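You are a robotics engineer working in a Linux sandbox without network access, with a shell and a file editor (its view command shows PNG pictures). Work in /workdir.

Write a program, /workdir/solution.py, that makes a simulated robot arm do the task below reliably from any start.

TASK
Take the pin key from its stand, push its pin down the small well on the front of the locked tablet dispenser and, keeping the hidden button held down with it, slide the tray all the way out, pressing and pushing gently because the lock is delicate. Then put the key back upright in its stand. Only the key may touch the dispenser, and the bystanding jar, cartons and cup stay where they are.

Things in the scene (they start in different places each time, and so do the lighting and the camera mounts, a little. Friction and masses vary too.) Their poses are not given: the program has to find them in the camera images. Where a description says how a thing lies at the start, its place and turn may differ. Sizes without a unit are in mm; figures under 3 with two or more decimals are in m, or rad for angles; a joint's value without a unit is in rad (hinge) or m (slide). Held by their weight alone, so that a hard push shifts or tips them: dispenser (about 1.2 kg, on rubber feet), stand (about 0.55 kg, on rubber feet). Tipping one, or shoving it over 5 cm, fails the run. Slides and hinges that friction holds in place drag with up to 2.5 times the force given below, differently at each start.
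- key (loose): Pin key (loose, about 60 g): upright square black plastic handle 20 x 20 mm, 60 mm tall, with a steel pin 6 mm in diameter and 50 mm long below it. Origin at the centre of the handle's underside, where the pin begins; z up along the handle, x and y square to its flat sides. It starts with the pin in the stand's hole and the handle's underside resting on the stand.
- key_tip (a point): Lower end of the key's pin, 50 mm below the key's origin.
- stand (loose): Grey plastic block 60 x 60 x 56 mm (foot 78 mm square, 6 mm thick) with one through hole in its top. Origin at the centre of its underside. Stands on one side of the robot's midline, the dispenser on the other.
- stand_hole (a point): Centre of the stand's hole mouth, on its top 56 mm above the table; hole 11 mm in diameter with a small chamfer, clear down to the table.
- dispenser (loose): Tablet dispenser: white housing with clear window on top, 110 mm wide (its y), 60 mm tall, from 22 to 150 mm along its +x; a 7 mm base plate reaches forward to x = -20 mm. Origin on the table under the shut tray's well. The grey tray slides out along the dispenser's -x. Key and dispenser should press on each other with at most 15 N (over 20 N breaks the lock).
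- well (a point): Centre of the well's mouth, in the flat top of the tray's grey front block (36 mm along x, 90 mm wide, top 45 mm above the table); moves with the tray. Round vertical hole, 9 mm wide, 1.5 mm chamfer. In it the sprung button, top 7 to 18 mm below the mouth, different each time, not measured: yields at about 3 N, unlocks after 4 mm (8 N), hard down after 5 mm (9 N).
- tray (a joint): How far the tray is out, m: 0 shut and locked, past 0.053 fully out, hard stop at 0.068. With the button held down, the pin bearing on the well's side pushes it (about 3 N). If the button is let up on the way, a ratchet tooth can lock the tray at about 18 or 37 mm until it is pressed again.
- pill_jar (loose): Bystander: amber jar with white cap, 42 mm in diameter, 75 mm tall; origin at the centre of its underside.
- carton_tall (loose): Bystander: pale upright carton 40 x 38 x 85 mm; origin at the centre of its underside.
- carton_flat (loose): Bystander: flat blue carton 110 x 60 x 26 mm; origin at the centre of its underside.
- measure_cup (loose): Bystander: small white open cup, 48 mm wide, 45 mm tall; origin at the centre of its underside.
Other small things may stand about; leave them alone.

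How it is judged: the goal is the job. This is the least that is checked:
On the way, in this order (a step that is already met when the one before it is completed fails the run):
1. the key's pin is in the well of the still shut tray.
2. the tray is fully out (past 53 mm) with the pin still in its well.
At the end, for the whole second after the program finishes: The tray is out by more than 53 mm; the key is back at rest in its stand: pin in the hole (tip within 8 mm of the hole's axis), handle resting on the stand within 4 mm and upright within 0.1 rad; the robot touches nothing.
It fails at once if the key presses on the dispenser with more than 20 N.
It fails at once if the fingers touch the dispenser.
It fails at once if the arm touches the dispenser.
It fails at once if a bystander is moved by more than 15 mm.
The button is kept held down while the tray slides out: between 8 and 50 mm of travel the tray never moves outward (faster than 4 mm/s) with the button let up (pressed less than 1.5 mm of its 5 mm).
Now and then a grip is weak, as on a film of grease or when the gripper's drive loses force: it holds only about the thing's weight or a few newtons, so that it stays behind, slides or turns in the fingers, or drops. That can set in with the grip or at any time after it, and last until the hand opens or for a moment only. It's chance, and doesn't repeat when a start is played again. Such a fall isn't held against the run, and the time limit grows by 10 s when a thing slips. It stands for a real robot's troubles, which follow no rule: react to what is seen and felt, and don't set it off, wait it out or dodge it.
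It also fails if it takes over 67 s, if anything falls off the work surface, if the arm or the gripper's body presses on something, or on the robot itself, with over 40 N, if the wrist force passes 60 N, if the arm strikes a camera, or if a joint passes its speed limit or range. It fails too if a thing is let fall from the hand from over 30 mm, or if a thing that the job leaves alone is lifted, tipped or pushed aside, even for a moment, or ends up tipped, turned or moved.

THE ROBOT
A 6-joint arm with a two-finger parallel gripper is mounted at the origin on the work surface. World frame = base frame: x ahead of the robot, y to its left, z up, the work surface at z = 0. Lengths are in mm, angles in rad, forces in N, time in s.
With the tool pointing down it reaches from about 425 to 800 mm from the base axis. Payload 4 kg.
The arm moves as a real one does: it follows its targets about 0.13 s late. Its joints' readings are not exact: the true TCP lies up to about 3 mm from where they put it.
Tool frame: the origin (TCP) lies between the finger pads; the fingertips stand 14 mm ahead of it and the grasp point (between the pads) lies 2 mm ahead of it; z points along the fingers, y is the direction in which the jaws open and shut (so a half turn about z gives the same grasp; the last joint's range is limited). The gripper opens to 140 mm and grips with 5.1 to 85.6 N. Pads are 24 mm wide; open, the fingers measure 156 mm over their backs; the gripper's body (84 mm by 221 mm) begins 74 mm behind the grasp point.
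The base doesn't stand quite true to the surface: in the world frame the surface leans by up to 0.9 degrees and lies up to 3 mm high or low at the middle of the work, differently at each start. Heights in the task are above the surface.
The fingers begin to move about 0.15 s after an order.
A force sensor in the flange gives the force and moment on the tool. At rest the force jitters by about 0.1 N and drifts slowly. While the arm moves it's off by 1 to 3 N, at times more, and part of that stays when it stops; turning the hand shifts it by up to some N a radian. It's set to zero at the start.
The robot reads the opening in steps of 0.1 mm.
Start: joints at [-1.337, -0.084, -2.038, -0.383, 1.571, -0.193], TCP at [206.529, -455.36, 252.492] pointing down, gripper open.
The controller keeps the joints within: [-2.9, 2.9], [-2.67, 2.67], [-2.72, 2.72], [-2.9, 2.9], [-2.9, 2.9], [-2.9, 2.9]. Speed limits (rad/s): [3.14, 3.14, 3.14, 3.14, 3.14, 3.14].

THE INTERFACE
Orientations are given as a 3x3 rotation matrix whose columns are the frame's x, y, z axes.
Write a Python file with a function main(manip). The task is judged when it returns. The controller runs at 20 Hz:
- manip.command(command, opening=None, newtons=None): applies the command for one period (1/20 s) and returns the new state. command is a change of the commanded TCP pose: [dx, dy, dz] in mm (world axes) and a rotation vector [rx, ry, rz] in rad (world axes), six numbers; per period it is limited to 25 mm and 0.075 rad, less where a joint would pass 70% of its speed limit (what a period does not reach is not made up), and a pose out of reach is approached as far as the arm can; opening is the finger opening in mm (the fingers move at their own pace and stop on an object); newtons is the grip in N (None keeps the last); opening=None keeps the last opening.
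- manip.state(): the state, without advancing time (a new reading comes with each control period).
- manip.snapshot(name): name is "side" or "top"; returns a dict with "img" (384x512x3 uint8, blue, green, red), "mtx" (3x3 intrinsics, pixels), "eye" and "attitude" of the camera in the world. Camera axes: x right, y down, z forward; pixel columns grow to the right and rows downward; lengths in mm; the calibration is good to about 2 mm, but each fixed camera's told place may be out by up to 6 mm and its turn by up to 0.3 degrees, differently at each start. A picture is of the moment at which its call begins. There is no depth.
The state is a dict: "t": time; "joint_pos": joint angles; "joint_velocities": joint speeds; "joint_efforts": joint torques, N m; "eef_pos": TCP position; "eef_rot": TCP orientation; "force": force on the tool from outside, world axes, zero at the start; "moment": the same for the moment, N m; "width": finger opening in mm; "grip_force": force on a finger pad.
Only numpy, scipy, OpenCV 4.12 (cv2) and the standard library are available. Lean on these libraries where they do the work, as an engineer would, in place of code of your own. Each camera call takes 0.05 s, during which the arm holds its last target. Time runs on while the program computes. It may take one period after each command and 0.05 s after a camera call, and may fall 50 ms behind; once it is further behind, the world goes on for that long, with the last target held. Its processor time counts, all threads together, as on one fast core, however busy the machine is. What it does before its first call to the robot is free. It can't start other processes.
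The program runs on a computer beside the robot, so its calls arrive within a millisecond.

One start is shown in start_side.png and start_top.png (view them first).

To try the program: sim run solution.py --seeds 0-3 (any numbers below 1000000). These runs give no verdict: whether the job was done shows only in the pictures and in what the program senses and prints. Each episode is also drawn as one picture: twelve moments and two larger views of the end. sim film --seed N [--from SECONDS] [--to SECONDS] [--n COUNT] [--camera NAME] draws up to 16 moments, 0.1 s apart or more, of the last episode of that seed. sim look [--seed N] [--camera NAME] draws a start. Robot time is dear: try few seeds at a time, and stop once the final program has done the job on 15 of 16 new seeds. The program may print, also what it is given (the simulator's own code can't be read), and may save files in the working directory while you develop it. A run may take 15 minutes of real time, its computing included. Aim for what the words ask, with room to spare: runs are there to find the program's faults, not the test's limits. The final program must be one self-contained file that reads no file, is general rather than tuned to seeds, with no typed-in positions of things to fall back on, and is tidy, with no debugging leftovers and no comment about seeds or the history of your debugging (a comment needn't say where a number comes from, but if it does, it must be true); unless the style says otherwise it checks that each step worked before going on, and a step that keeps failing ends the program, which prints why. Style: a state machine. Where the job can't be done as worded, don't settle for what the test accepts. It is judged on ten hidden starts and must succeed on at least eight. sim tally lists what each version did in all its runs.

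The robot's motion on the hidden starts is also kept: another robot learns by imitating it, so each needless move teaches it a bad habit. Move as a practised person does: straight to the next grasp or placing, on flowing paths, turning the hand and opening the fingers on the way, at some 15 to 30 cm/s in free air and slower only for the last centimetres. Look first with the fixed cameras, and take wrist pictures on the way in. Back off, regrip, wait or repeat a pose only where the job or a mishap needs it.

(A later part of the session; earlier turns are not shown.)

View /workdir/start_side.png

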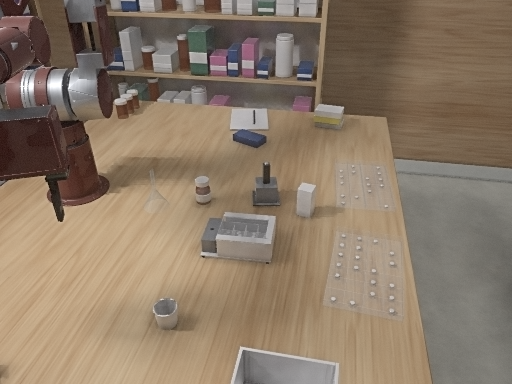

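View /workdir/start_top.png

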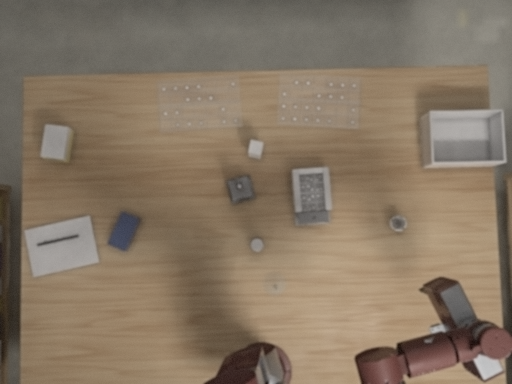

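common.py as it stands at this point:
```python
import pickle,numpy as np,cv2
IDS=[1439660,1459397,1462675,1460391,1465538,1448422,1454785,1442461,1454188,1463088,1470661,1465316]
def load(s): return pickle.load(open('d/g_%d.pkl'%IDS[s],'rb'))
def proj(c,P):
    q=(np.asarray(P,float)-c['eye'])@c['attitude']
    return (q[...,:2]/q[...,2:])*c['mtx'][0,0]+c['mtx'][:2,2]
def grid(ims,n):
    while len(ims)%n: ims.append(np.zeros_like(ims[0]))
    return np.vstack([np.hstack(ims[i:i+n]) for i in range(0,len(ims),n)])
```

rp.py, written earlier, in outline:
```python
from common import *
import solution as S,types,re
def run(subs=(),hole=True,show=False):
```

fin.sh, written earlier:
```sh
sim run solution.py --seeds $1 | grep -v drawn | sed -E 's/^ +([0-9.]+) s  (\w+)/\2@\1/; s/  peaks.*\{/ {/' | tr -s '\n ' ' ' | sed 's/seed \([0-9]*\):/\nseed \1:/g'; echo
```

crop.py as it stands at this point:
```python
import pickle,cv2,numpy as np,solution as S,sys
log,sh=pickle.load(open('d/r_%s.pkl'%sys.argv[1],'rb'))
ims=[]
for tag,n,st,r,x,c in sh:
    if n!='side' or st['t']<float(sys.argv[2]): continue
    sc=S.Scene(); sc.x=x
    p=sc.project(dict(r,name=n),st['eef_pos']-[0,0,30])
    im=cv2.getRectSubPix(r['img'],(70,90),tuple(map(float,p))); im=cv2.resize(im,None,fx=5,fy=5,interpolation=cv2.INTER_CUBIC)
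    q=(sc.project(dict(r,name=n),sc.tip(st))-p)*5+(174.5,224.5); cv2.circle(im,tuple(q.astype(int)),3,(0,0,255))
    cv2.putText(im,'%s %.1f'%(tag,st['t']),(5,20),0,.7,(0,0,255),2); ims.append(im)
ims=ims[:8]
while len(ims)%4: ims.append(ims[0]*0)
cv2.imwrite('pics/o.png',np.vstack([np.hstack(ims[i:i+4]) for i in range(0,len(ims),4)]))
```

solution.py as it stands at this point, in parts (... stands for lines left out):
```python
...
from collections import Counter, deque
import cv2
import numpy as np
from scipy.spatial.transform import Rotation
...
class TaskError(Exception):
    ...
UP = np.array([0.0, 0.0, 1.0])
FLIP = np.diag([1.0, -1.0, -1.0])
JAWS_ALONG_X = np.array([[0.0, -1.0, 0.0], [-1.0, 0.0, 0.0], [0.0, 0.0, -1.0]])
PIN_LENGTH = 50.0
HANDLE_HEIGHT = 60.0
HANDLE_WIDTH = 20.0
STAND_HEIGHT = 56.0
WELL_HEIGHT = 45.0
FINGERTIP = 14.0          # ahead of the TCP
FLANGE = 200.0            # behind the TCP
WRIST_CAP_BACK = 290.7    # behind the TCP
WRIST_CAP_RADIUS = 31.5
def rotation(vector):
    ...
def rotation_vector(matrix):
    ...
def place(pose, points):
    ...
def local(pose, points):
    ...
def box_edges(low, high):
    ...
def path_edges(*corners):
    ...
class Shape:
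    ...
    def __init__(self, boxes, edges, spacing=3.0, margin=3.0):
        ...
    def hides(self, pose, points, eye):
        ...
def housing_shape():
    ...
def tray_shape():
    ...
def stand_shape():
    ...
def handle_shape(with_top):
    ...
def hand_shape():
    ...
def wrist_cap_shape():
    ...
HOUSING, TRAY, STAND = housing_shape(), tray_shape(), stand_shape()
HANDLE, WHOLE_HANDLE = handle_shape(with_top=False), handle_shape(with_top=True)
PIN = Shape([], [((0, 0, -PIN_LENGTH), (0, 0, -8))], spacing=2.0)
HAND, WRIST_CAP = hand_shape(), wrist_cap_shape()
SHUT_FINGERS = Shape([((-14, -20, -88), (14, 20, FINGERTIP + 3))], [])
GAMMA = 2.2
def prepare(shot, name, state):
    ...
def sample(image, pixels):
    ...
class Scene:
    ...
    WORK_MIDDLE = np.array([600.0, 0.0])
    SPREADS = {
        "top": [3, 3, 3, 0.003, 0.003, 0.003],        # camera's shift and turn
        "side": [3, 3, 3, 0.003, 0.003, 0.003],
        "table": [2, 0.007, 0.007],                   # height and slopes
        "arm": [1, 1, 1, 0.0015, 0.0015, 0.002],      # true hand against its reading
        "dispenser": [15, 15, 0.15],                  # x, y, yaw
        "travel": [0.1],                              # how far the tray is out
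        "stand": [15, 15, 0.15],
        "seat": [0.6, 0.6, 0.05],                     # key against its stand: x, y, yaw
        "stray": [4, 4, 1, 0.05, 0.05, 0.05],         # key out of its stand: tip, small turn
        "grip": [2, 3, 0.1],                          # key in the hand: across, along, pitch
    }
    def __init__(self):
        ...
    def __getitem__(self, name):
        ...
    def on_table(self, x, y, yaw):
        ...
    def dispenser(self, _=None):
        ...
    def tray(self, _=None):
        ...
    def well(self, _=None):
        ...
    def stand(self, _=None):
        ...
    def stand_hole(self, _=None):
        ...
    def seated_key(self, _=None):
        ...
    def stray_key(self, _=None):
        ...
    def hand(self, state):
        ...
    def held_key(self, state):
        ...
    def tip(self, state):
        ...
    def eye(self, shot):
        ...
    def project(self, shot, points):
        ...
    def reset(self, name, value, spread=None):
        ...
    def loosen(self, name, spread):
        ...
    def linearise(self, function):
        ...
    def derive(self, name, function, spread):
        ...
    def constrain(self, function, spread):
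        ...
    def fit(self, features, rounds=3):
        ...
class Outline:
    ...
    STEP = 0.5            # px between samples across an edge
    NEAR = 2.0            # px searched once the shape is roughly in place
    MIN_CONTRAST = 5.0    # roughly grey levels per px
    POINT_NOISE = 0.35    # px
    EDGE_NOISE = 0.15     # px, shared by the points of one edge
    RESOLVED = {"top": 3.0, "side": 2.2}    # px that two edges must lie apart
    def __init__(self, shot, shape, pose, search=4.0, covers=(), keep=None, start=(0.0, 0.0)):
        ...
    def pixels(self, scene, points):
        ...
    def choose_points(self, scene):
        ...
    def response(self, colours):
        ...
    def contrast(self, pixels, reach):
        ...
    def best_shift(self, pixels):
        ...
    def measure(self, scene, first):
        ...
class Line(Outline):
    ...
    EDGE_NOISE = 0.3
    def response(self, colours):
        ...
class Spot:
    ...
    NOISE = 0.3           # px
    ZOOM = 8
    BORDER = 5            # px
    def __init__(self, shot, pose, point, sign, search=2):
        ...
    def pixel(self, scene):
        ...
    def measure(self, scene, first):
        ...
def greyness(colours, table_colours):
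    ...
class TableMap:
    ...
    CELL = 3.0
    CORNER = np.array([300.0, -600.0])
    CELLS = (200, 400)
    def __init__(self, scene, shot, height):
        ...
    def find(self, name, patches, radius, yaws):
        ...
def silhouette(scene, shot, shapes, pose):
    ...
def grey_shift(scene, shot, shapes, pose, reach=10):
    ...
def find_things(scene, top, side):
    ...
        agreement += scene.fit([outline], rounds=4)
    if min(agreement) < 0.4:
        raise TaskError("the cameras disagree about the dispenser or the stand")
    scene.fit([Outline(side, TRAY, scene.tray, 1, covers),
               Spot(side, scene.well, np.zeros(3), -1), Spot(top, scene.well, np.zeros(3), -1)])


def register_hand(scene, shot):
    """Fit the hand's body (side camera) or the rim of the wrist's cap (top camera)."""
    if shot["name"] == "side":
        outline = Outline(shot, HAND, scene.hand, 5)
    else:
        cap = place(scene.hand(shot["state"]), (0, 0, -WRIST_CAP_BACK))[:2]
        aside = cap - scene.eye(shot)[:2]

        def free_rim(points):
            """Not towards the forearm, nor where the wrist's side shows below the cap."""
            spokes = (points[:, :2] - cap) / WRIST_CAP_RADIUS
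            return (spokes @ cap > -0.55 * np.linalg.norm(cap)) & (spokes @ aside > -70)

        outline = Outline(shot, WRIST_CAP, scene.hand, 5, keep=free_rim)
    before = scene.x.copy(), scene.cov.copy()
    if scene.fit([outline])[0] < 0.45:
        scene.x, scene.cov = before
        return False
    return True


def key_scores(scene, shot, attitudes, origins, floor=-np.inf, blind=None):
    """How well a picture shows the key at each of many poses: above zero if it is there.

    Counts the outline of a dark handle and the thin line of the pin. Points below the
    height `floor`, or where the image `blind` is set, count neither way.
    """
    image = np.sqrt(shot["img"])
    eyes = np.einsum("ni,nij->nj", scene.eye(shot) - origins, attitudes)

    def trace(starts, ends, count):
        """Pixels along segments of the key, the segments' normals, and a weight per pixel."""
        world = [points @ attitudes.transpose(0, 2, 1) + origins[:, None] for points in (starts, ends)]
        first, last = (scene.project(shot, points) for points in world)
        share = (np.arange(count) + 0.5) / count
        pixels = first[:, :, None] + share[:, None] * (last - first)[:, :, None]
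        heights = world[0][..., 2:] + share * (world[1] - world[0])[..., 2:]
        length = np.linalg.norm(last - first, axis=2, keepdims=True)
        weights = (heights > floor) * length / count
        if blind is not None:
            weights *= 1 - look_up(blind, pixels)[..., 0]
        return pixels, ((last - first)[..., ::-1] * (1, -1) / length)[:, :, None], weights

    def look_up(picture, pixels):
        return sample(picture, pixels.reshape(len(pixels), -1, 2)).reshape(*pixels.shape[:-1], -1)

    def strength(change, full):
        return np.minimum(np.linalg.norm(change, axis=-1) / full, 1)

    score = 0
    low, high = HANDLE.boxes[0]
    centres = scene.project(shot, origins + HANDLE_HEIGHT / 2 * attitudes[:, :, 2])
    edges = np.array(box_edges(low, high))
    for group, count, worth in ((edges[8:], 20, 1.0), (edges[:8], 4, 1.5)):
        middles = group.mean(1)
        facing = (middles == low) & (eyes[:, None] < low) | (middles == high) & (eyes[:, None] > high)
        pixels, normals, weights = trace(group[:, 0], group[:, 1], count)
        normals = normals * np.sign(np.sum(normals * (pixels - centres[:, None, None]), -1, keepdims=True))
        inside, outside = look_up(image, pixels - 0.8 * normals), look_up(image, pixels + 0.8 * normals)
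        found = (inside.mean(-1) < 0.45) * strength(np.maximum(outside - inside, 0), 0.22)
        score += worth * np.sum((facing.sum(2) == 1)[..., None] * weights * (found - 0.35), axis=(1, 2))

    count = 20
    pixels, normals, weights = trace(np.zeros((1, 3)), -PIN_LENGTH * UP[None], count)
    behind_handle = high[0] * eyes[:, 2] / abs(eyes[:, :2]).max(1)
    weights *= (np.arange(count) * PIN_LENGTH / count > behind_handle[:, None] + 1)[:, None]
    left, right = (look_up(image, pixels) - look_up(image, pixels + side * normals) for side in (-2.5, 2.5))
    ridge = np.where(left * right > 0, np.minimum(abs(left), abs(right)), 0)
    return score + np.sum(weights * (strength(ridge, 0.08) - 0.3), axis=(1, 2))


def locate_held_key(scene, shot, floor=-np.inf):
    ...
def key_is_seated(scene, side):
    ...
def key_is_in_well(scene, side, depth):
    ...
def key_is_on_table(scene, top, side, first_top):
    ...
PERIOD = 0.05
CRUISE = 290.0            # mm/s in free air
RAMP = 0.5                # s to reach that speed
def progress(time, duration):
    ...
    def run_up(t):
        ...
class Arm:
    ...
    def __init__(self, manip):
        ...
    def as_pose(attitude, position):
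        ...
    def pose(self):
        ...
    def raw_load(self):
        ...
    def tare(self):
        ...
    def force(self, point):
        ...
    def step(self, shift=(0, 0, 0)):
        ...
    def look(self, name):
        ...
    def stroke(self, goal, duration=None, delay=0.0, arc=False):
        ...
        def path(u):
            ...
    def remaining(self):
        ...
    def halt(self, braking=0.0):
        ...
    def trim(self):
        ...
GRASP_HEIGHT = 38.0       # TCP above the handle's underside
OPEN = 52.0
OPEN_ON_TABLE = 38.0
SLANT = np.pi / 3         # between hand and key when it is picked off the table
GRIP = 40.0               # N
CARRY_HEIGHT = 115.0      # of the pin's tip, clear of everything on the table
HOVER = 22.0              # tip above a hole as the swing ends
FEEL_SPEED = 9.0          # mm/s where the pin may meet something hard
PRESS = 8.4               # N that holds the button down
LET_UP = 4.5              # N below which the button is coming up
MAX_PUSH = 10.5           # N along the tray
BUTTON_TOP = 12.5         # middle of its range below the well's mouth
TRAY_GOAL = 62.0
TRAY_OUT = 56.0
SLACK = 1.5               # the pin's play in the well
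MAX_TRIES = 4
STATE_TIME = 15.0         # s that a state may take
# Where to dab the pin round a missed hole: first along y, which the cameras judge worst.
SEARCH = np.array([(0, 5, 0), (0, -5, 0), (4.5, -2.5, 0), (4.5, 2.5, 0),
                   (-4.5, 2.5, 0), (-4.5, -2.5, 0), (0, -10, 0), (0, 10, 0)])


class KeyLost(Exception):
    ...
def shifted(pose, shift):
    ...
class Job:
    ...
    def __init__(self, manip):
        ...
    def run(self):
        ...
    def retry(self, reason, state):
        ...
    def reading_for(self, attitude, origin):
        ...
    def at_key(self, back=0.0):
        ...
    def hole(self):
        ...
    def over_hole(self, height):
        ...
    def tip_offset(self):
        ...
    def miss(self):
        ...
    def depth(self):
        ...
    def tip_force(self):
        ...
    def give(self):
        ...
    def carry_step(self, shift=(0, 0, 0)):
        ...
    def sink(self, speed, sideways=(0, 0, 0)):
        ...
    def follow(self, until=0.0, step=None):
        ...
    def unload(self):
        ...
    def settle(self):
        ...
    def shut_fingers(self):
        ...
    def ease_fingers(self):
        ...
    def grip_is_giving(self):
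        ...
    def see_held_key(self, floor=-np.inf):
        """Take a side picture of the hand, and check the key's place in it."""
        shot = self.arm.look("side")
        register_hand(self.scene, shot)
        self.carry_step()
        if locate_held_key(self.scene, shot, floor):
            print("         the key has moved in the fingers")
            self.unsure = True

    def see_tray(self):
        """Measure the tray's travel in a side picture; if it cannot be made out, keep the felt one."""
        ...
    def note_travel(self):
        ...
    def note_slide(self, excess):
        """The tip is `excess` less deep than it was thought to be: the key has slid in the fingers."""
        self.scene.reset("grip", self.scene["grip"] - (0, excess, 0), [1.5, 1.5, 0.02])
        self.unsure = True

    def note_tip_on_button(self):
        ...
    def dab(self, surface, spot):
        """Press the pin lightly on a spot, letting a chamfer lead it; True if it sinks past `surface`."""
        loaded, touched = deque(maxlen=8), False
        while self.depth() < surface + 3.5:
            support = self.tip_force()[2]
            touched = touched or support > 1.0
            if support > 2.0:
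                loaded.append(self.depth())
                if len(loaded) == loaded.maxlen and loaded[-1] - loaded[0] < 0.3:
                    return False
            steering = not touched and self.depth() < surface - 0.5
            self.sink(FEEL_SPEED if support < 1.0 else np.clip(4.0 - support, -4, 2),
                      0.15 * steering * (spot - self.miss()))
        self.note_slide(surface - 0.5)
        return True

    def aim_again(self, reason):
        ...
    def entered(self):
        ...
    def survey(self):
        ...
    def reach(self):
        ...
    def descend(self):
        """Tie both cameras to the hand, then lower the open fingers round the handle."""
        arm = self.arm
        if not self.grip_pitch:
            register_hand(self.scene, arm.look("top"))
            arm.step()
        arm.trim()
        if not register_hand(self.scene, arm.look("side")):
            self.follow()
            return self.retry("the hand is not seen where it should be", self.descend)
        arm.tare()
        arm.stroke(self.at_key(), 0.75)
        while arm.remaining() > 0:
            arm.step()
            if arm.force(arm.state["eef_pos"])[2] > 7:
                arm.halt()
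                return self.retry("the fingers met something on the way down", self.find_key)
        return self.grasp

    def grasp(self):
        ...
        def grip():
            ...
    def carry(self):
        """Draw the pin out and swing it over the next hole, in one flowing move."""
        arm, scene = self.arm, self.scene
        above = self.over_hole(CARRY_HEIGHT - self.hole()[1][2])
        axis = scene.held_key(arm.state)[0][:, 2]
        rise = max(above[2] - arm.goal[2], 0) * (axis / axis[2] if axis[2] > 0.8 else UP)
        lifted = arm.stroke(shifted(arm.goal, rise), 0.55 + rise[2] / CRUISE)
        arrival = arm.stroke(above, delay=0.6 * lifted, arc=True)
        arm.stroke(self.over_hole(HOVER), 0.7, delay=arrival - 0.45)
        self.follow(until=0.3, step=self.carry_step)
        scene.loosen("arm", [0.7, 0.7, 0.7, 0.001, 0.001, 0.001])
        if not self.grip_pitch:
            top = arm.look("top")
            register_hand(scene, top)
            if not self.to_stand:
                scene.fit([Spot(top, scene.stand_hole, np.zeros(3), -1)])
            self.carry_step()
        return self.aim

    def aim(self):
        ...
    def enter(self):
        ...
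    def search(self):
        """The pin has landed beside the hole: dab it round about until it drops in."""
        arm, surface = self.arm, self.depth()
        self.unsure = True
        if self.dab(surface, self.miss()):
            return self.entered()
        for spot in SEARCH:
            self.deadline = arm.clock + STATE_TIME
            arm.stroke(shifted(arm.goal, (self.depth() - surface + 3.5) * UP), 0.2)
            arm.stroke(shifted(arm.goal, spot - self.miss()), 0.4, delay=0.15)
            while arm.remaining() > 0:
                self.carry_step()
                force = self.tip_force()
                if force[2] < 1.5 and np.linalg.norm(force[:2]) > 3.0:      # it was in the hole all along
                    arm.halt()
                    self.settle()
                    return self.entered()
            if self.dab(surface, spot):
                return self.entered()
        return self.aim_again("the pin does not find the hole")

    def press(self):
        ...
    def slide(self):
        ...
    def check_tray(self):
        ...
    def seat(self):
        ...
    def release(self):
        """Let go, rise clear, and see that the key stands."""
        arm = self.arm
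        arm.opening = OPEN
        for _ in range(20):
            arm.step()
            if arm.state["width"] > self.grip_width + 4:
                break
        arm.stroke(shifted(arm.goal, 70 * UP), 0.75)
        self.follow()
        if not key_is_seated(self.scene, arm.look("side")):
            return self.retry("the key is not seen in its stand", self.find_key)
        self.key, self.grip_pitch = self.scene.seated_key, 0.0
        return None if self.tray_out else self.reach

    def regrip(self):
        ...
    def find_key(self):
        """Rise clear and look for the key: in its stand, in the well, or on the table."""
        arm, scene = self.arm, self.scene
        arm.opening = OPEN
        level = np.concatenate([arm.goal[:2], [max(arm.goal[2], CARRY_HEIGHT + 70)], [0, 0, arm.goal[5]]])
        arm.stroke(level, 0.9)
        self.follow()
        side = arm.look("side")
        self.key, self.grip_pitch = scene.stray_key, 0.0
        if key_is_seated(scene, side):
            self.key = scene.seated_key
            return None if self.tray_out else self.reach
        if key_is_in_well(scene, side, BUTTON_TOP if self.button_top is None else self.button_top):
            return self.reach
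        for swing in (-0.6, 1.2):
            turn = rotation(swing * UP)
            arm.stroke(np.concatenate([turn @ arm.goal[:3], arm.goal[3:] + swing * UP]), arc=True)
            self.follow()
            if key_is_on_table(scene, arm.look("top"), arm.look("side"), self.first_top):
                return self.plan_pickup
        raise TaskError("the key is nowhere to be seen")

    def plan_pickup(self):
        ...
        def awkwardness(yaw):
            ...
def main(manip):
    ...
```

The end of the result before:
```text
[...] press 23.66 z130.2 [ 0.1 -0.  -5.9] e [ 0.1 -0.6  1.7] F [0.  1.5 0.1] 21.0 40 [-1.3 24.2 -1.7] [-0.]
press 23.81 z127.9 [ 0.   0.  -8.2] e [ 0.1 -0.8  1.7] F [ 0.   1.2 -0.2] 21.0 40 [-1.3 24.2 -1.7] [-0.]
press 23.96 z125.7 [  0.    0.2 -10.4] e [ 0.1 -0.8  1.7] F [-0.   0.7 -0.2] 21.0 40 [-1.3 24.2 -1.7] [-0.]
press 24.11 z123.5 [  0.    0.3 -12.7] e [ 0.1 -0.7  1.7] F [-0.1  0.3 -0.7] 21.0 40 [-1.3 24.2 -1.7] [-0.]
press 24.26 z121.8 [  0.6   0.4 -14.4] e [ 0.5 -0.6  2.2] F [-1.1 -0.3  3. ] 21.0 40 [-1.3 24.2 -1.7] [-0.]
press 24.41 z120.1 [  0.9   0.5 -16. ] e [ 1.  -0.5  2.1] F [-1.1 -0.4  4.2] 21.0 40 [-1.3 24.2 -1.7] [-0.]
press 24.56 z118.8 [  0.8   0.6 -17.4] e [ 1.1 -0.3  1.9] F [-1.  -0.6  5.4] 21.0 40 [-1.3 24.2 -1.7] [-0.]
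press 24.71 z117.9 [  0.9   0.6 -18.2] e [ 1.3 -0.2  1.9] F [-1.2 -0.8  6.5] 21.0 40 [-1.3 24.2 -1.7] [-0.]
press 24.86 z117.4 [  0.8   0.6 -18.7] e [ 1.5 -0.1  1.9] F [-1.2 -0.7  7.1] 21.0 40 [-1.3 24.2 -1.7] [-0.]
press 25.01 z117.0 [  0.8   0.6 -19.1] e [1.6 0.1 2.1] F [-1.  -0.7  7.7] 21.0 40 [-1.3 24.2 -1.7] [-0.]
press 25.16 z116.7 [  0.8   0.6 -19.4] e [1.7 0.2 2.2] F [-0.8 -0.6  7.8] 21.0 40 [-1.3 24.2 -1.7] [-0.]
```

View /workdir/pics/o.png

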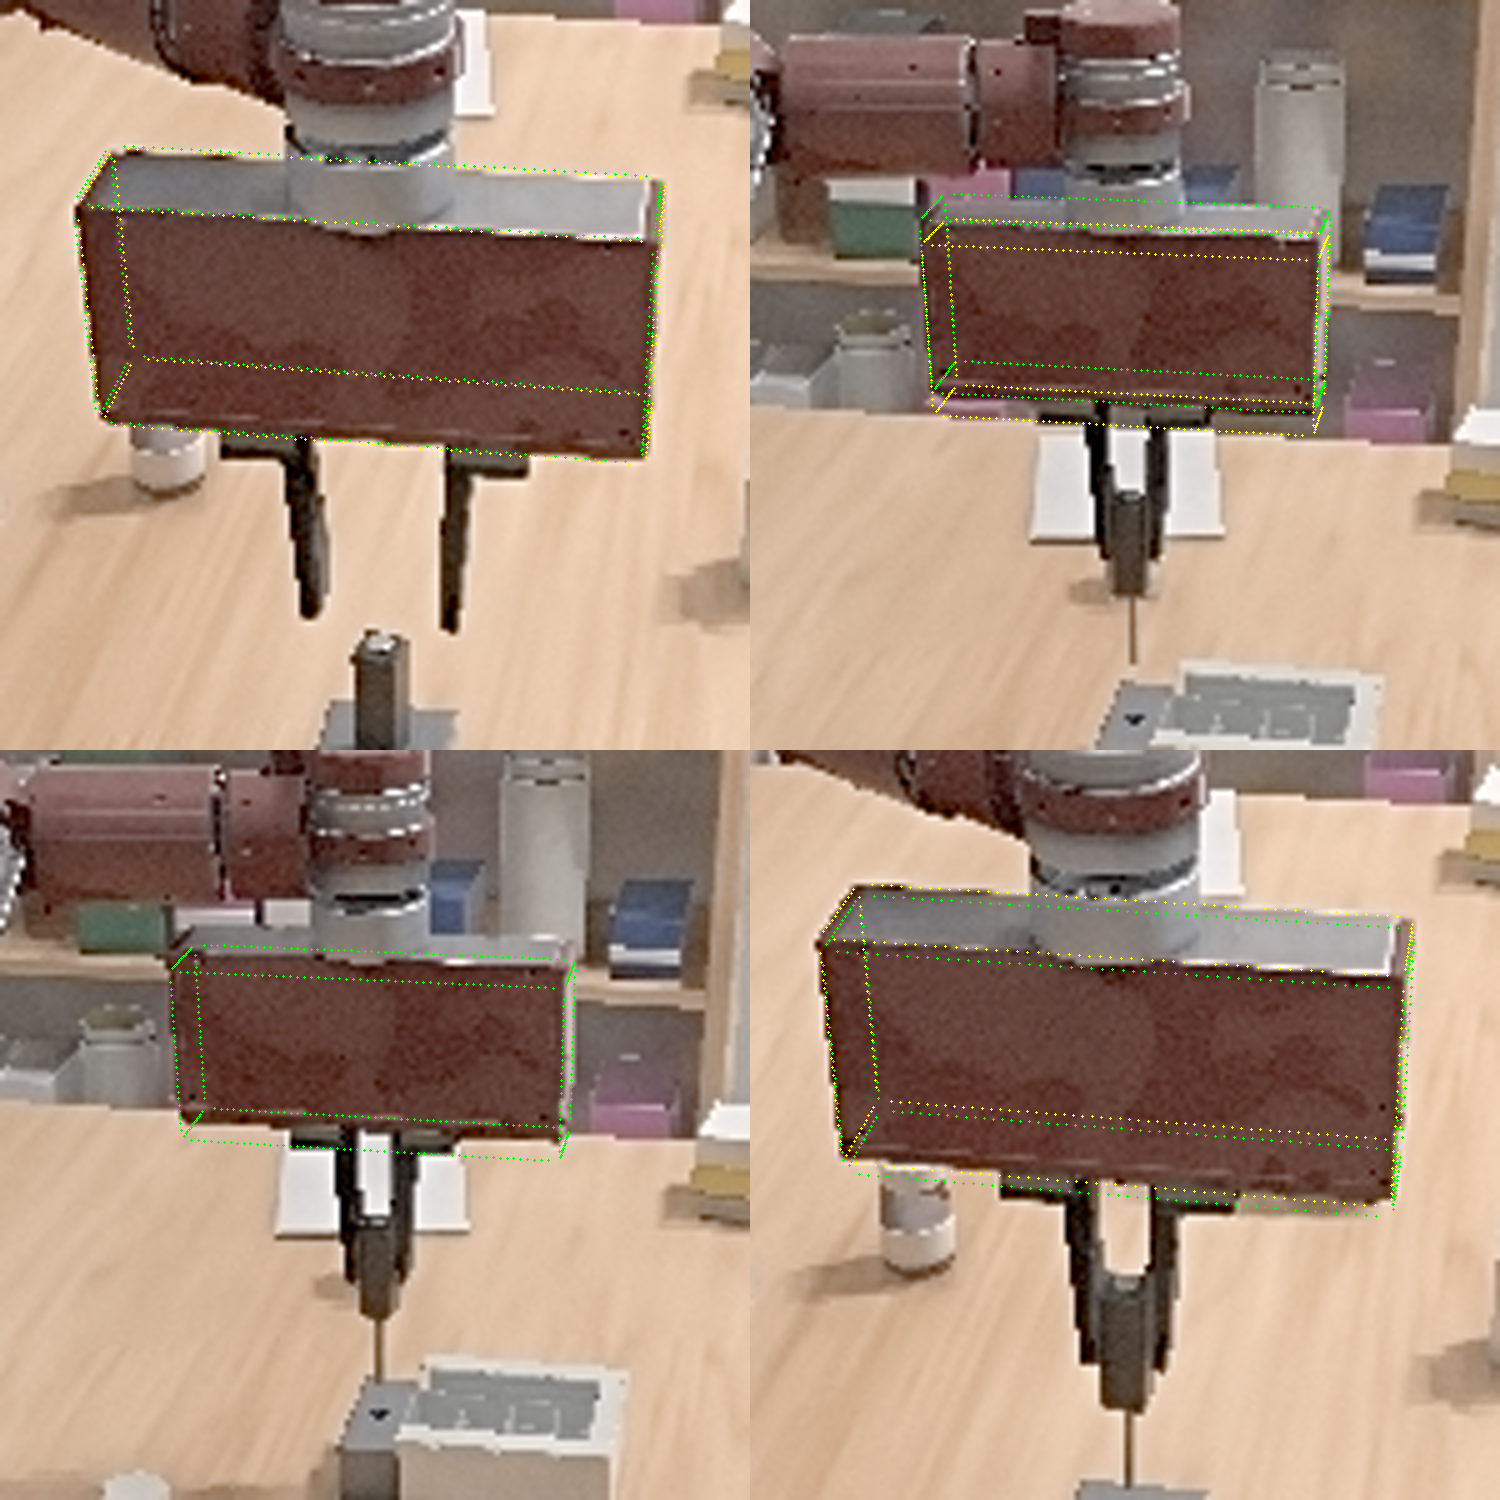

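```bash
cd /workdir; export OMP_NUM_THREADS=1 OPENBLAS_NUM_THREADS=1; cat > gate.py <<'E'
from common import *
import solution as S,sys,glob
np.set_printoptions(precision=1,suppress=True,linewidth=220)
fit=S.Scene.fit
def spy(s,f,**k):
    r=fit(s,f,**k); spy.a=r[0]; spy.x=s.x.copy(); return r
S.Scene.fit=spy
for f in sorted(glob.glob('d/r_*.pkl')):
    log,sh=pickle.load(open(f,'rb')); out=[]
    for j,(tag,n,s,k,x,cov) in enumerate(sh[:8]):
        if tag not in('descend','aim','carry'): continue
        sc=S.Scene(); sc.x=x.copy(); sc.cov=cov.copy(); p=S.prepare(k,n,s)
        c=(0,0,-140 if n=='side' else -290)
        fn=lambda: sc.project(p,S.place(sc.hand(s),c))
        q,J=sc.linearise(fn); sd=np.sqrt(np.diag(J@cov@J.T)); ok=S.register_hand(sc,p); sc.x=spy.x; d=sc.x-x
        out.append('%s%s s%s d%s m%.1f a%.2f%s'%(tag[0],n[0],sd,fn()-q,np.sqrt(d@np.linalg.solve(cov,d)),spy.a,'' if ok else ' REJ'))
    print(f[4:11],' | '.join(out[:4]))
E
python3 gate.py
```

```text
1437593 dt s[1.4 1.3] d[-0.6 -1.7] m1.3 a0.96 | ds s[0.6 1. ] d[0.8 0.5] m1.5 a0.84 | ct s[0.6 0.6] d[-0.7 -0.2] m1.3 a0.88 | as s[0.3 0.4] d[0.  4.8] m12.7 a0.52
1439660 dt s[1.4 1.4] d[-0.2 -2.7] m2.0 a0.80 | ds s[0.5 0.8] d[-0.3  1.1] m1.9 a0.86 | ct s[0.5 0.5] d[ 0.2 -0.4] m0.9 a0.92 | as s[0.3 0.3] d[-0.1 -0.2] m1.1 a0.83
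1442461 dt s[1.3 1.4] d[-0.5  2.2] m1.6 a0.88 | ds s[0.5 0.7] d[1.1 0.8] m2.8 a0.79 | ct s[0.6 0.5] d[-1.1 -1.3] m3.4 a0.52 | as s[0.3 0.4] d[ 0.4 -0.4] m2.9 a0.78
1448422 dt s[1.4 1.4] d[ 0.7 -0.3] m0.6 a0.96 | ds s[0.5 0.7] d[-0.5 -1. ] m2.1 a0.88 | ct s[0.7 0.6] d[-0.7 -0.7] m1.6 a0.87 | as s[0.3 0.5] d[ 0.  -0.3] m1.0 a0.80
1449178 dt s[1.4 1.3] d[-1.2  1. ] m1.1 a0.96 | ds s[0.6 1. ] d[-0.1 -0.3] m1.5 a0.85 | ct s[0.7 0.6] d[-0.7  0.6] m1.5 a0.92 | as s[0.3 0.4] d[-0.7  1. ] m3.8 a0.81
1451432 dt s[1.3 1.3] d[-2.5  0.7] m2.0 a0.80 | ds s[0.5 0.8] d[-0.5  0.2] m2.2 a0.89 | ct s[0.6 0.5] d[-0.8  0. ] m1.4 a0.78 | as s[0.3 0.5] d[ 0.5 -0.4] m2.1 a0.84
1454188 dt s[1.4 1.4] d[-0.2 -0.5] m0.4 a0.92 | ds s[0.6 0.9] d[ 0.1 -0.6] m2.8 a0.99 | ct s[0.7 0.6] d[-0.2  0.2] m0.4 a0.96 | as s[0.2 0.4] d[-0.  -0.2] m1.0 a0.75
1454785 dt s[1.4 1.3] d[-1.2 -1. ] m1.2 a0.96 | ds s[0.6 0.9] d[-0.9  0.6] m1.8 a0.80 | ct s[0.7 0.6] d[-0.8  0.9] m1.7 a0.86 | as s[0.3 0.4] d[-0.3  0.4] m1.9 a0.79
1454873 dt s[1.3 1.4] d[-3.3  1.6] m2.7 a0.80 | ds s[0.5 0.7] d[-0.6  0.5] m2.1 a0.82 | ct s[0.8 0.6] d[-0.2 -1. ] m1.6 a0.92 | as s[0.4 0.6] d[ 0.4 -0. ] m2.9 a0.89
1456321 dt s[1.3 1.4] d[-1.2 -0.8] m1.2 a0.92 | ds s[0.5 0.7] d[-0.4  0.1] m2.3 a0.88 | ct s[0.7 0.6] d[-1.9 -1.6] m3.7 a0.96 | as s[0.4 0.6] d[ 0.2 -1.2] m2.6 a0.86
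1459397 dt s[1.3 1.3] d[-2.2  0.2] m1.8 a0.89 | ds s[0.5 0.8] d[ 0.2 -0.2] m0.8 a0.88 | ct s[0.7 0.6] d[-0.  -0.8] m1.5 a0.92 | as s[0.4 0.6] d[ 0.1 -0.1] m2.2 a0.81
1460391 dt s[1.3 1.3] d[-0.7 -0.6] m1.0 a0.82 | ds s[0.5 0.8] d[0.6 0. ] m2.1 a0.84 | ct s[0.6 0.5] d[ 0.2 -0.9] m1.8 a0.96 | as s[0.4 0.5] d[ 0.2 -0.7] m1.6 a0.88
1460611 dt s[1.4 1.3] d[-0.7  0.1] m0.5 a0.67 | ds s[0.7 1. ] d[ 0.3 -1.8] m2.1 a0.83 | ct s[0.7 0.6] d[-1.2 -0.2] m1.9 a0.88 | as s[0.3 0.4] d[-0.4  0. ] m1.7 a0.87
1461905 dt s[1.3 1.4] d[-1.6 -0.3] m1.3 a0.96 | ds s[0.5 0.7] d[-1.2  0.5] m3.2 a0.92 | ct s[0.6 0.5] d[-1.2 -0.4] m2.0 a0.86 | as s[0.3 0.5] d[ 0.1 -0.8] m2.2 a0.87
1462675 dt s[1.3 1.3] d[-1.4 -3. ] m2.5 a0.92 | ds s[0.6 0.9] d[ 0.1 -0.2] m1.4 a0.77 | ct s[0.6 0.6] d[-0.9  0.2] m1.4 a0.96 | as s[0.3 0.4] d[-0.4 -0.1] m1.6 a0.80
1463088 dt s[1.3 1.3] d[-1.6 -1.9] m1.9 a0.77 | ds s[0.5 0.8] d[-0.5 -1. ] m1.9 a0.85 | ct s[0.6 0.5] d[-1.3 -0.5] m2.6 a0.88 | as s[0.3 0.5] d[0. 0.] m2.0 a0.90
1463364 dt s[1.3 1.4] d[0.5 0.5] m0.5 a1.00 | ds s[0.5 0.7] d[-0.9  0.8] m3.0 a0.92 | ct s[0.6 0.6] d[-0.3 -1. ] m1.8 a0.87 | as s[0.3 0.5] d[ 0.1 -0.2] m2.3 a0.94
1464141 dt s[1.3 1.4] d[-0.9 -0.2] m0.8 a0.92 | ds s[0.5 0.7] d[-1.5  0.9] m3.8 a0.89 | ct s[0.6 0.6] d[ 0.5 -1. ] m2.1 a0.92 | as s[0.3 0.5] d[ 0.1 -0.3] m1.9 a0.90
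1465316 dt s[1.4 1.4] d[-1.   1.2] m1.1 a0.88 | ds s[0.5 0.8] d[-1. -2.] m3.8 a0.92 | ct s[0.5 0.5] d[-0.9  0.5] m2.0 a0.88 | as s[0.2 0.3] d[ 0.1 -0.2] m1.7 a0.88
1465538 dt s[1.4 1.3] d[-1.9  0.4] m1.4 a1.00 | ds s[0.6 0.9] d[0.  1.1] m2.1 a0.90 | ct s[0.5 0.5] d[-0.2 -0.3] m0.7 a0.81 | as s[0.3 0.3] d[-0.5 -0.3] m2.2 a0.82
1465629 dt s[1.3 1.3] d[-1.4 -0.7] m1.2 a0.93 | ds s[0.5 0.7] d[-0.  -0.1] m1.5 a0.81 | ct s[0.6 0.5] d[ 0.5 -0.6] m1.5 a0.88 | as s[0.3 0.5] d[ 0.3 -0.4] m1.8 a0.83
1470661 dt s[1.4 1.3] d[-0.8 -0.7] m0.8 a1.00 | ds s[0.7 1. ] d[ 0.7 -0.5] m1.4 a0.77 | dt s[0.1 0.1] d[-0.1  0. ] m0.5 a0.96 | ds s[0.1 0.1] d[-0.1 -0. ] m0.8 a0.71
```

```bash
cd /workdir; export OMP_NUM_THREADS=1 OPENBLAS_NUM_THREADS=1; python3 - <<'E'
exec(open('ed.py').read())
between("def register_hand(scene, shot):","\n\ndef key_scores",'''def register_hand(scene, shot):
    """Fit the hand's body (side camera) or the rim of the wrist's cap (top camera).

    Edges behind the hand can pass for its own, so the fit is kept within what the estimate allows.
    """
    before, covariance = scene.x.copy(), scene.cov.copy()
    _, jacobian = scene.linearise(lambda: scene.project(shot, place(scene.hand(shot["state"]), -FLANGE * UP)))
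    spread = np.sqrt(np.diag(jacobian @ covariance @ jacobian.T).max())
    search = np.clip(np.ceil(3.5 * spread / Outline.STEP) * Outline.STEP, 1.5, 5)
    if shot["name"] == "side":
        outline = Outline(shot, HAND, scene.hand, search)
    else:
        cap = place(scene.hand(shot["state"]), (0, 0, -WRIST_CAP_BACK))[:2]
        aside = cap - scene.eye(shot)[:2]

        def free_rim(points):
            """Not towards the forearm, nor where the wrist's side shows below the cap."""
            spokes = (points[:, :2] - cap) / WRIST_CAP_RADIUS
            return (spokes @ cap > -0.55 * np.linalg.norm(cap)) & (spokes @ aside > -70)

        outline = Outline(shot, WRIST_CAP, scene.hand, search, keep=free_rim)
    agreement, = scene.fit([outline])
    change = scene.x - before
    if agreement < 0.45 or change @ np.linalg.solve(covariance, change) > 6.5 ** 2:
        scene.x, scene.cov = before, covariance
        return False
    return True
''')
rep('''        scene.loosen("arm", [0.7, 0.7, 0.7, 0.001, 0.001, 0.001])
''','''        scene.loosen("arm", ARM_DRIFT)
''')
rep('''            self.follow()
            return self.retry("the hand is not seen''','''            self.follow()
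            self.scene.loosen("arm", 2 * ARM_DRIFT)
            return self.retry("the hand is not seen''')
rep('''        arm.opening = OPEN
        level =''','''        arm.opening = OPEN
        scene.loosen("arm", ARM_DRIFT)
        level =''')
rep('''MAX_TRIES = 4
''','''ARM_DRIFT = np.array([0.7, 0.7, 0.7, 0.001, 0.001, 0.001])    # of the arm's error over a swing
MAX_TRIES = 4
''')
save()
E
sed -i 's/sh\[:8\]/sh/; s/out\[:4\]/out[2:9]/; s/ s%s d%s m/ %.0sd%s m/' gate.py; python3 gate.py; python3 -c "from rp import *; run()" | tail -4
```

```text
1437593 ct d[-0.7 -0.2] m1.3 a0.88 | as d[-0.2  0.5] m1.6 a0.86 | as d[-0.1  0.3] m2.9 a0.29 REJ | ct d[ 0.5 -0.3] m1.2 a0.96 | as d[-0.4 -2.2] m5.3 a0.83
1439660 ct d[ 0.2 -0.4] m0.9 a0.92 | as d[-0.1 -0.2] m1.1 a0.83 | ct d[-0.1 -0.8] m2.0 a0.77 | as d[-0.2  0.2] m2.1 a0.89
1442461 ct d[-1.1 -1.3] m3.4 a0.52 | as d[ 0.4 -0.4] m2.9 a0.78 | ct d[-0.5  0. ] m1.1 a0.92 | as d[0.  0.1] m0.7 a0.81
1448422 ct d[-0.7 -0.7] m1.6 a0.87 | as d[ 0.  -0.3] m1.0 a0.80 | ds d[-0.1  0. ] m1.2 a0.75 | as d[-0.7 -0.2] m2.6 a0.72 | dt d[-0.2 -0.7] m2.8 a0.96 | ds d[0.1 0.2] m1.8 a0.83 | ct d[ 0.4 -0.3] m1.2 a0.77
1449178 ct d[-0.7  0.6] m1.5 a0.92 | as d[-0.7  1. ] m3.8 a0.81 | ct d[ 0.2 -0.3] m0.8 a0.88 | as d[ 0.  -0.4] m0.9 a0.88
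1451432 ct d[-0.8  0. ] m1.4 a0.78 | as d[ 0.5 -0.4] m2.1 a0.84 | ct d[0.6 0.2] m1.5 a0.83 | as d[0.  0.2] m1.1 a0.91
1454188 ct d[-0.2  0.2] m0.4 a0.96 | as d[-0.  -0.2] m1.0 a0.75 | ct d[-0.  -0.5] m1.1 a0.92 | as d[-0.2  0.1] m2.1 a0.93
1454785 ct d[-0.8  0.9] m1.7 a0.86 | as d[-0.3  0.4] m1.9 a0.79 | ct d[ 0.5 -0.8] m2.0 a0.92 | as d[-0.3 -0.2] m2.1 a0.78
1454873 ct d[-0.2 -1. ] m1.6 a0.92 | as d[ 0.4 -0. ] m2.9 a0.89 | ct d[-0.   0.5] m1.0 a0.96 | as d[ 0.2 -0.2] m1.6 a0.80
1456321 ct d[-1.9 -1.6] m3.7 a0.96 | as d[ 0.2 -1.2] m2.6 a0.86 | ct d[0.5 0.4] m1.5 a0.96 | as d[-0.2  0.2] m1.8 a0.79
1459397 ct d[-0.  -0.8] m1.5 a0.92 | as d[ 0.1 -0.1] m2.2 a0.81 | ct d[-0.2 -0.5] m1.1 a0.93 | as d[-0.   0.1] m0.7 a0.78
1460391 ct d[ 0.2 -0.9] m1.8 a0.96 | as d[ 0.2 -0.7] m1.6 a0.88 | ct d[-0.3 -0. ] m0.7 a0.85 | as d[-0.1  0.3] m1.7 a0.83
1460611 ct d[-1.2 -0.2] m1.9 a0.88 | as d[-0.4  0. ] m1.7 a0.87 | ct d[-1.  -0.6] m2.5 a0.92 | as d[-0.4  0. ] m2.1 a0.86
1461905 ct d[-1.2 -0.4] m2.0 a0.86 | as d[ 0.1 -0.8] m2.2 a0.87 | dt d[-0.   0.1] m1.0 a0.58 | ds d[0.1 0.2] m2.0 a0.81 | dt d[0.  0.1] m0.8 a0.60 | ds d[0.  0.1] m0.9 a0.83 | dt d[0. 0.] m0.6 a0.68
1462675 ct d[-0.9  0.2] m1.4 a0.96 | as d[-0.4 -0.1] m1.6 a0.80 | ct d[ 0.3 -0.8] m2.0 a0.88 | as d[-0.2  0.1] m1.5 a0.78
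1463088 ct d[-1.3 -0.5] m2.6 a0.88 | as d[0. 0.] m2.0 a0.90 | ct d[ 0.2 -0.3] m0.8 a0.76 | as d[-0.3 -0.2] m2.3 a0.90
1463364 ct d[-0.3 -1. ] m1.8 a0.87 | as d[ 0.1 -0.2] m2.3 a0.94 | dt d[0.3 0.1] m2.5 a0.79 | ds d[-0.  -0.2] m1.8 a0.84 | ct d[-0.1  0.1] m0.3 a1.00 | as d[-0.2  0.2] m2.0 a0.82
1464141 ct d[ 0.5 -1. ] m2.1 a0.92 | as d[ 0.1 -0.3] m1.9 a0.90 | ds d[-0.2  0. ] m1.1 a0.90 | as d[0.1 0. ] m0.4 a0.76
1465316 ct d[-0.9  0.5] m2.0 a0.88 | as d[ 0.1 -0.2] m1.7 a0.88 | ct d[-0.5  0.1] m1.2 a0.72 | as d[0.2 0.1] m1.7 a0.89
1465538 ct d[-0.2 -0.3] m0.7 a0.81 | as d[-0.5 -0.3] m2.2 a0.82 | ct d[ 0.2 -0.8] m1.9 a0.96 | as d[-0.2  0.1] m1.8 a0.80
1465629 ct d[ 0.5 -0.6] m1.5 a0.88 | as d[ 0.3 -0.4] m1.8 a0.83 | ds d[-0.  -0.2] m2.3 a0.92 | as d[-0.4 -0.3] m1.8 a0.73
1470661 dt d[-0.1  0. ] m0.5 a0.96 | ds d[-0.1 -0. ] m0.8 a0.71 | ct d[-0.4  0.2] m0.6 a0.92 | as d[-0.7  0.1] m2.9 a0.75 | ct d[ 0.3 -0.3] m1.0 a0.96 | as d[0.1 0.1] m1.3 a0.84
[] True x 0.33~0.56  y- 0.83 y+ 0.73 ~0.51 rms 1.14 max 1.54
```

```bash
cd /workdir; python3 - <<'E'
exec(open('ed.py').read())
rep("""        self.unsure = True
        if self.dab(surface, self.miss()):
            return self.entered()
""","""        if self.dab(surface, self.miss()):
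            return self.entered()
        self.unsure = True
""")
rep("""        self.note_slide(surface - 0.5)
        return True""","""        if self.unsure or abs(surface - 0.5) > 2.5:
            self.note_slide(surface - 0.5)
        return True""")
save()
E
python3 - <<'E'
import ast,re
s=open('/workdir/solution.py').read(); t=ast.parse(s)
names=[n.name for n in ast.walk(t) if isinstance(n,(ast.FunctionDef,ast.ClassDef))]+re.findall(r'^\s*([A-Z_]{2,}) =',s,re.M)
print([n for n in set(names) if len(re.findall(r'\b'+n+r'\b',s))<2], max(map(len,s.splitlines())))
for f in ast.walk(t):
    if isinstance(f,ast.FunctionDef):
        st={n.id for n in ast.walk(f) if isinstance(n,ast.Name) and isinstance(n.ctx,ast.Store)}|{a.arg for a in f.args.args}; ld={n.id for n in ast.walk(f) if isinstance(n,ast.Name) and isinstance(n.ctx,ast.Load)}
        if st-ld-{'_','self'}: print(f.name,st-ld-{'_','self'})
E
sh fin.sh 110-115
```

```text
['main', '__getitem__'] 114
trim {'pose'}

seed 110: ran (24.14 s, 0.14 s of it while the program computed) {'wrist_N': 9.89, 'joint_speed': 0.33} printed: survey@0.0 reach@0.1 descend@3.2 grasp@4.1 carry@4.5 the key left the fingers find_key@5.4 reach@6.3 descend@6.8 grasp@7.7 carry@8.1 aim@10.1 enter@10.6 press@11.3 slide@13.2 check_tray@16.9 the tray is 63 mm out carry@17.0 aim@19.1 enter@19.6 seat@20.6 release@21.8 done: the tray is out and the key is back in its stand 
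seed 111: ran (21.45 s, 0.15 s of it while the program computed) {'wrist_N': 11.72, 'joint_speed': 0.24} printed: survey@0.0 reach@0.1 descend@1.8 grasp@2.7 carry@3.1 aim@6.2 enter@6.7 press@7.5 slide@9.0 check_tray@12.8 the tray is 59 mm out carry@12.9 aim@16.0 enter@16.5 seat@17.5 release@19.1 done: the tray is out and the key is back in its stand 
seed 112: ran (21.56 s, 0.16 s of it while the program computed) {'wrist_N': 10.43, 'joint_speed': 0.36} printed: survey@0.0 reach@0.1 descend@1.7 grasp@2.6 carry@3.0 aim@6.3 enter@6.8 press@7.6 slide@9.2 check_tray@13.0 the tray is 60 mm out carry@13.1 aim@16.5 enter@17.0 seat@18.0 release@19.2 done: the tray is out and the key is back in its stand 
seed 113: ran (20.52 s, 0.17 s of it while the program computed) {'wrist_N': 10.64, 'joint_speed': 0.36} printed: survey@0.0 reach@0.1 descend@2.9 grasp@3.8 carry@4.2 aim@6.3 enter@6.8 press@7.3 slide@9.2 check_tray@12.9 the tray is 60 mm out carry@13.1 aim@15.4 enter@15.9 seat@17.0 release@18.2 done: the tray is out and the key is back in its stand 
seed 114: ran (26.79 s, 0.14 s of it while the program computed) {'wrist_N': 10.8, 'joint_speed': 0.27} printed: survey@0.0 reach@0.1 descend@3.4 grasp@4.3 carry@4.7 the key left the fingers find_key@5.5 reach@6.5 descend@7.0 grasp@7.9 carry@8.3 aim@11.3 enter@11.8 search@12.2 press@13.0 slide@14.8 check_tray@18.7 the tray is 62 mm out carry@18.8 aim@21.9 enter@22.4 seat@23.3 release@24.5 done: the tray is out and the key is back in its stand 
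seed 115: ran (21.15 s, 0.15 s of it while the program computed) {'wrist_N': 11.36, 'joint_speed': 0.29} printed: survey@0.0 reach@0.1 descend@3.1 grasp@4.0 carry@4.4 aim@6.7 enter@7.2 press@8.0 slide@9.8 check_tray@13.8 the tray is 62 mm out carry@13.9 aim@16.2 enter@16.7 seat@17.6 release@18.9 done: the tray is out and the key is back in its stand 6 run
```

```bash
cd /workdir; sh fin.sh 116-120
```

```text

seed 116: ran (20.06 s, 0.16 s of it while the program computed) {'wrist_N': 10.41, 'joint_speed': 0.3} printed: survey@0.0 reach@0.1 descend@2.5 grasp@3.4 carry@3.8 aim@6.1 enter@6.6 search@7.1 press@7.4 slide@8.8 check_tray@12.5 the tray is 62 mm out carry@12.6 aim@14.9 enter@15.4 seat@16.5 release@17.8 done: the tray is out and the key is back in its stand 
seed 117: ran (21.1 s, 0.15 s of it while the program computed) {'wrist_N': 10.45, 'joint_speed': 0.24} printed: survey@0.0 reach@0.1 descend@2.6 grasp@3.5 carry@4.0 aim@6.3 enter@6.8 press@7.7 slide@9.5 check_tray@13.2 the tray is 60 mm out carry@13.4 aim@15.9 enter@16.4 seat@17.4 release@18.8 done: the tray is out and the key is back in its stand 
seed 118: ran (22.8 s, 0.15 s of it while the program computed) {'wrist_N': 10.14, 'joint_speed': 0.33} printed: survey@0.0 reach@0.1 descend@4.0 grasp@4.9 carry@5.3 aim@8.2 enter@8.7 press@9.3 slide@10.8 check_tray@14.6 the tray is 63 mm out carry@14.8 aim@17.6 enter@18.1 seat@19.1 release@20.5 done: the tray is out and the key is back in its stand 
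seed 119: ran (20.16 s, 0.16 s of it while the program computed) {'wrist_N': 9.93, 'joint_speed': 0.29} printed: survey@0.0 reach@0.1 descend@2.7 grasp@3.6 carry@4.0 aim@6.0 enter@6.5 press@7.3 slide@9.2 check_tray@12.8 the tray is 61 mm out carry@13.0 aim@15.1 enter@15.6 seat@16.6 release@17.9 done: the tray is out and the key is back in its stand 
seed 120: ran (19.2 s, 0.15 s of it while the program computed) {'wrist_N': 10.71, 'joint_speed': 0.32} printed: survey@0.0 reach@0.1 descend@1.9 grasp@2.8 carry@3.2 aim@5.4 enter@5.9 press@6.8 slide@8.2 check_tray@11.8 the tray is 62 mm out carry@12.0 aim@14.2 enter@14.7 seat@15.6 release@16.9 done: the tray is out and the key is back in its stand 5 run
```

```bash
cd /workdir; sh fin.sh 121-125; sim tally | tail -5; python3 - <<'E'
import cv2,glob,numpy as np,os
ims=[]
for s in range(110,126):
    f=max(glob.glob('pics/film_*_%d.png'%s),key=os.path.getmtime); im=cv2.imread(f)[675:]
    a=np.hstack([im[90:330,110:490],im[90:330+0,780:1100]]) ; a=np.hstack([im[70:390,110:490],im[70:390,780:1100]])
    a=cv2.resize(a,None,fx=.7,fy=.7,interpolation=cv2.INTER_AREA); cv2.putText(a,str(s),(5,20),0,.7,(0,0,255),2); ims.append(a)
cv2.imwrite('pics/o.png',np.vstack([np.hstack(ims[i:i+4]) for i in range(0,16,4)]))
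E
```

View /workdir/pics/o.png

```text

seed 121: ran (21.3 s, 0.15 s of it while the program computed) {'wrist_N': 10.82, 'joint_speed': 0.24} printed: survey@0.0 reach@0.1 descend@2.5 grasp@3.4 carry@3.8 aim@6.5 enter@7.0 press@7.9 slide@9.5 check_tray@13.2 the tray is 60 mm out carry@13.3 aim@16.1 enter@16.6 seat@17.6 release@18.9 done: the tray is out and the key is back in its stand 
seed 122: ran (19.61 s, 0.16 s of it while the program computed) {'wrist_N': 10.57, 'joint_speed': 0.34} printed: survey@0.0 reach@0.1 descend@2.1 grasp@3.0 carry@3.4 aim@5.5 enter@6.0 press@6.8 slide@8.5 check_tray@12.3 the tray is 61 mm out carry@12.4 aim@14.6 enter@15.1 seat@16.0 release@17.3 done: the tray is out and the key is back in its stand 
seed 123: ran (21.56 s, 0.16 s of it while the program computed) {'wrist_N': 11.91, 'joint_speed': 0.29} printed: survey@0.0 reach@0.1 descend@3.5 grasp@4.4 carry@4.8 aim@7.3 enter@7.8 press@8.6 slide@10.2 check_tray@14.0 the tray is 61 mm out carry@14.1 aim@16.6 enter@17.1 seat@18.0 release@19.2 done: the tray is out and the key is back in its stand 
seed 124: ran (23.0 s, 0.15 s of it while the program computed) {'wrist_N': 10.09, 'joint_speed': 0.22} printed: survey@0.0 reach@0.1 descend@3.9 grasp@4.8 carry@5.2 aim@8.0 enter@8.5 search@8.7 press@9.1 slide@11.2 check_tray@14.9 the tray is 62 mm out carry@15.1 aim@18.0 enter@18.5 seat@19.5 release@20.7 done: the tray is out and the key is back in its stand 
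seed 125: ran (19.2 s, 0.15 s of it while the program computed) {'wrist_N': 11.54, 'joint_speed': 0.4} printed: survey@0.0 reach@0.1 descend@2.2 grasp@3.1 carry@3.5 aim@5.4 enter@5.9 press@6.7 slide@8.4 check_tray@12.2 the tray is 62 mm out carry@12.4 aim@14.2 enter@14.8 seat@15.7 release@16.9 done: the tray is out and the key is back in its stand 5 run 
version 24, dev_drop_back.py: 1 runs, on seeds 20; peak wrist force 10 N, highest fall 77 mm, largest shift of a thing to be left alone 0 mm
version 25, dev_leave.py: 1 runs, on seeds 16; peak wrist force 9 N, highest fall 6 mm, largest shift of a thing to be left alone 0 mm
version 26, solution.py: 10 runs, on seeds 100-109; peak wrist force 12 N, highest fall 0 mm, largest shift of a thing to be left alone 0 mm
version 27, dev.py: 1 runs, on seeds 105; peak wrist force 11 N, highest fall 0 mm, largest shift of a thing to be left alone 0 mm
version 28, solution.py as it stands: 16 runs, on seeds 110-125; peak wrist force 12 N, highest fall 0 mm, largest shift of a thing to be left alone 0 mm
```

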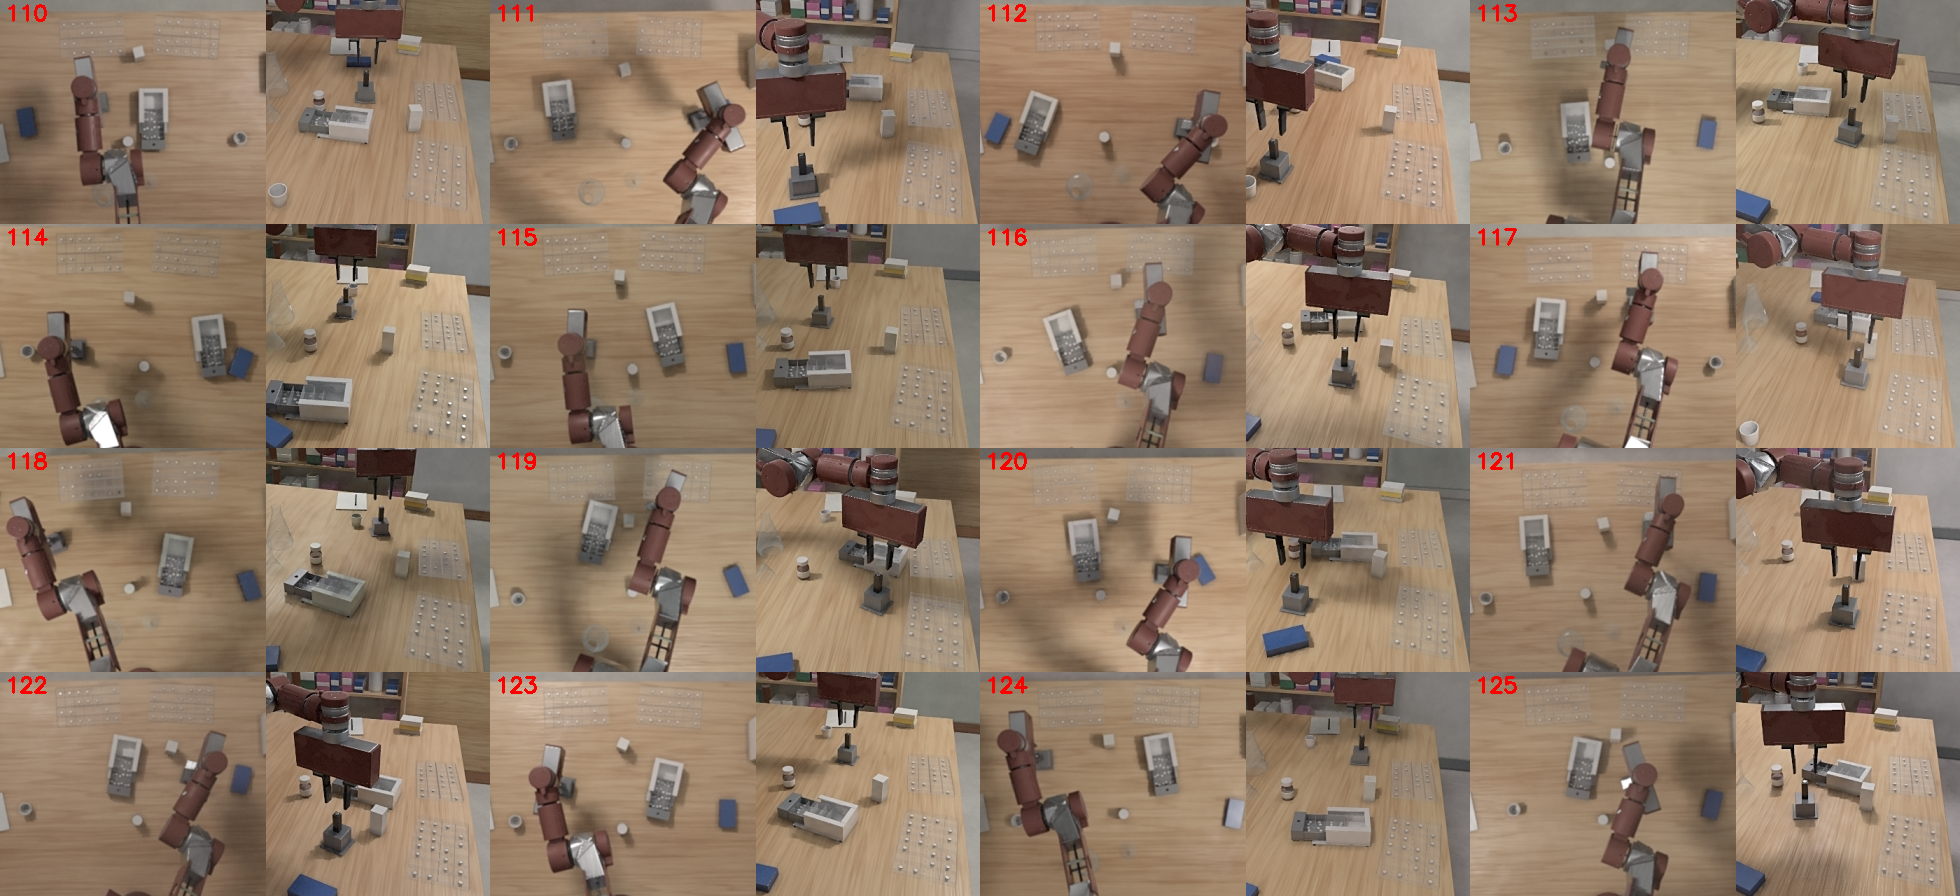

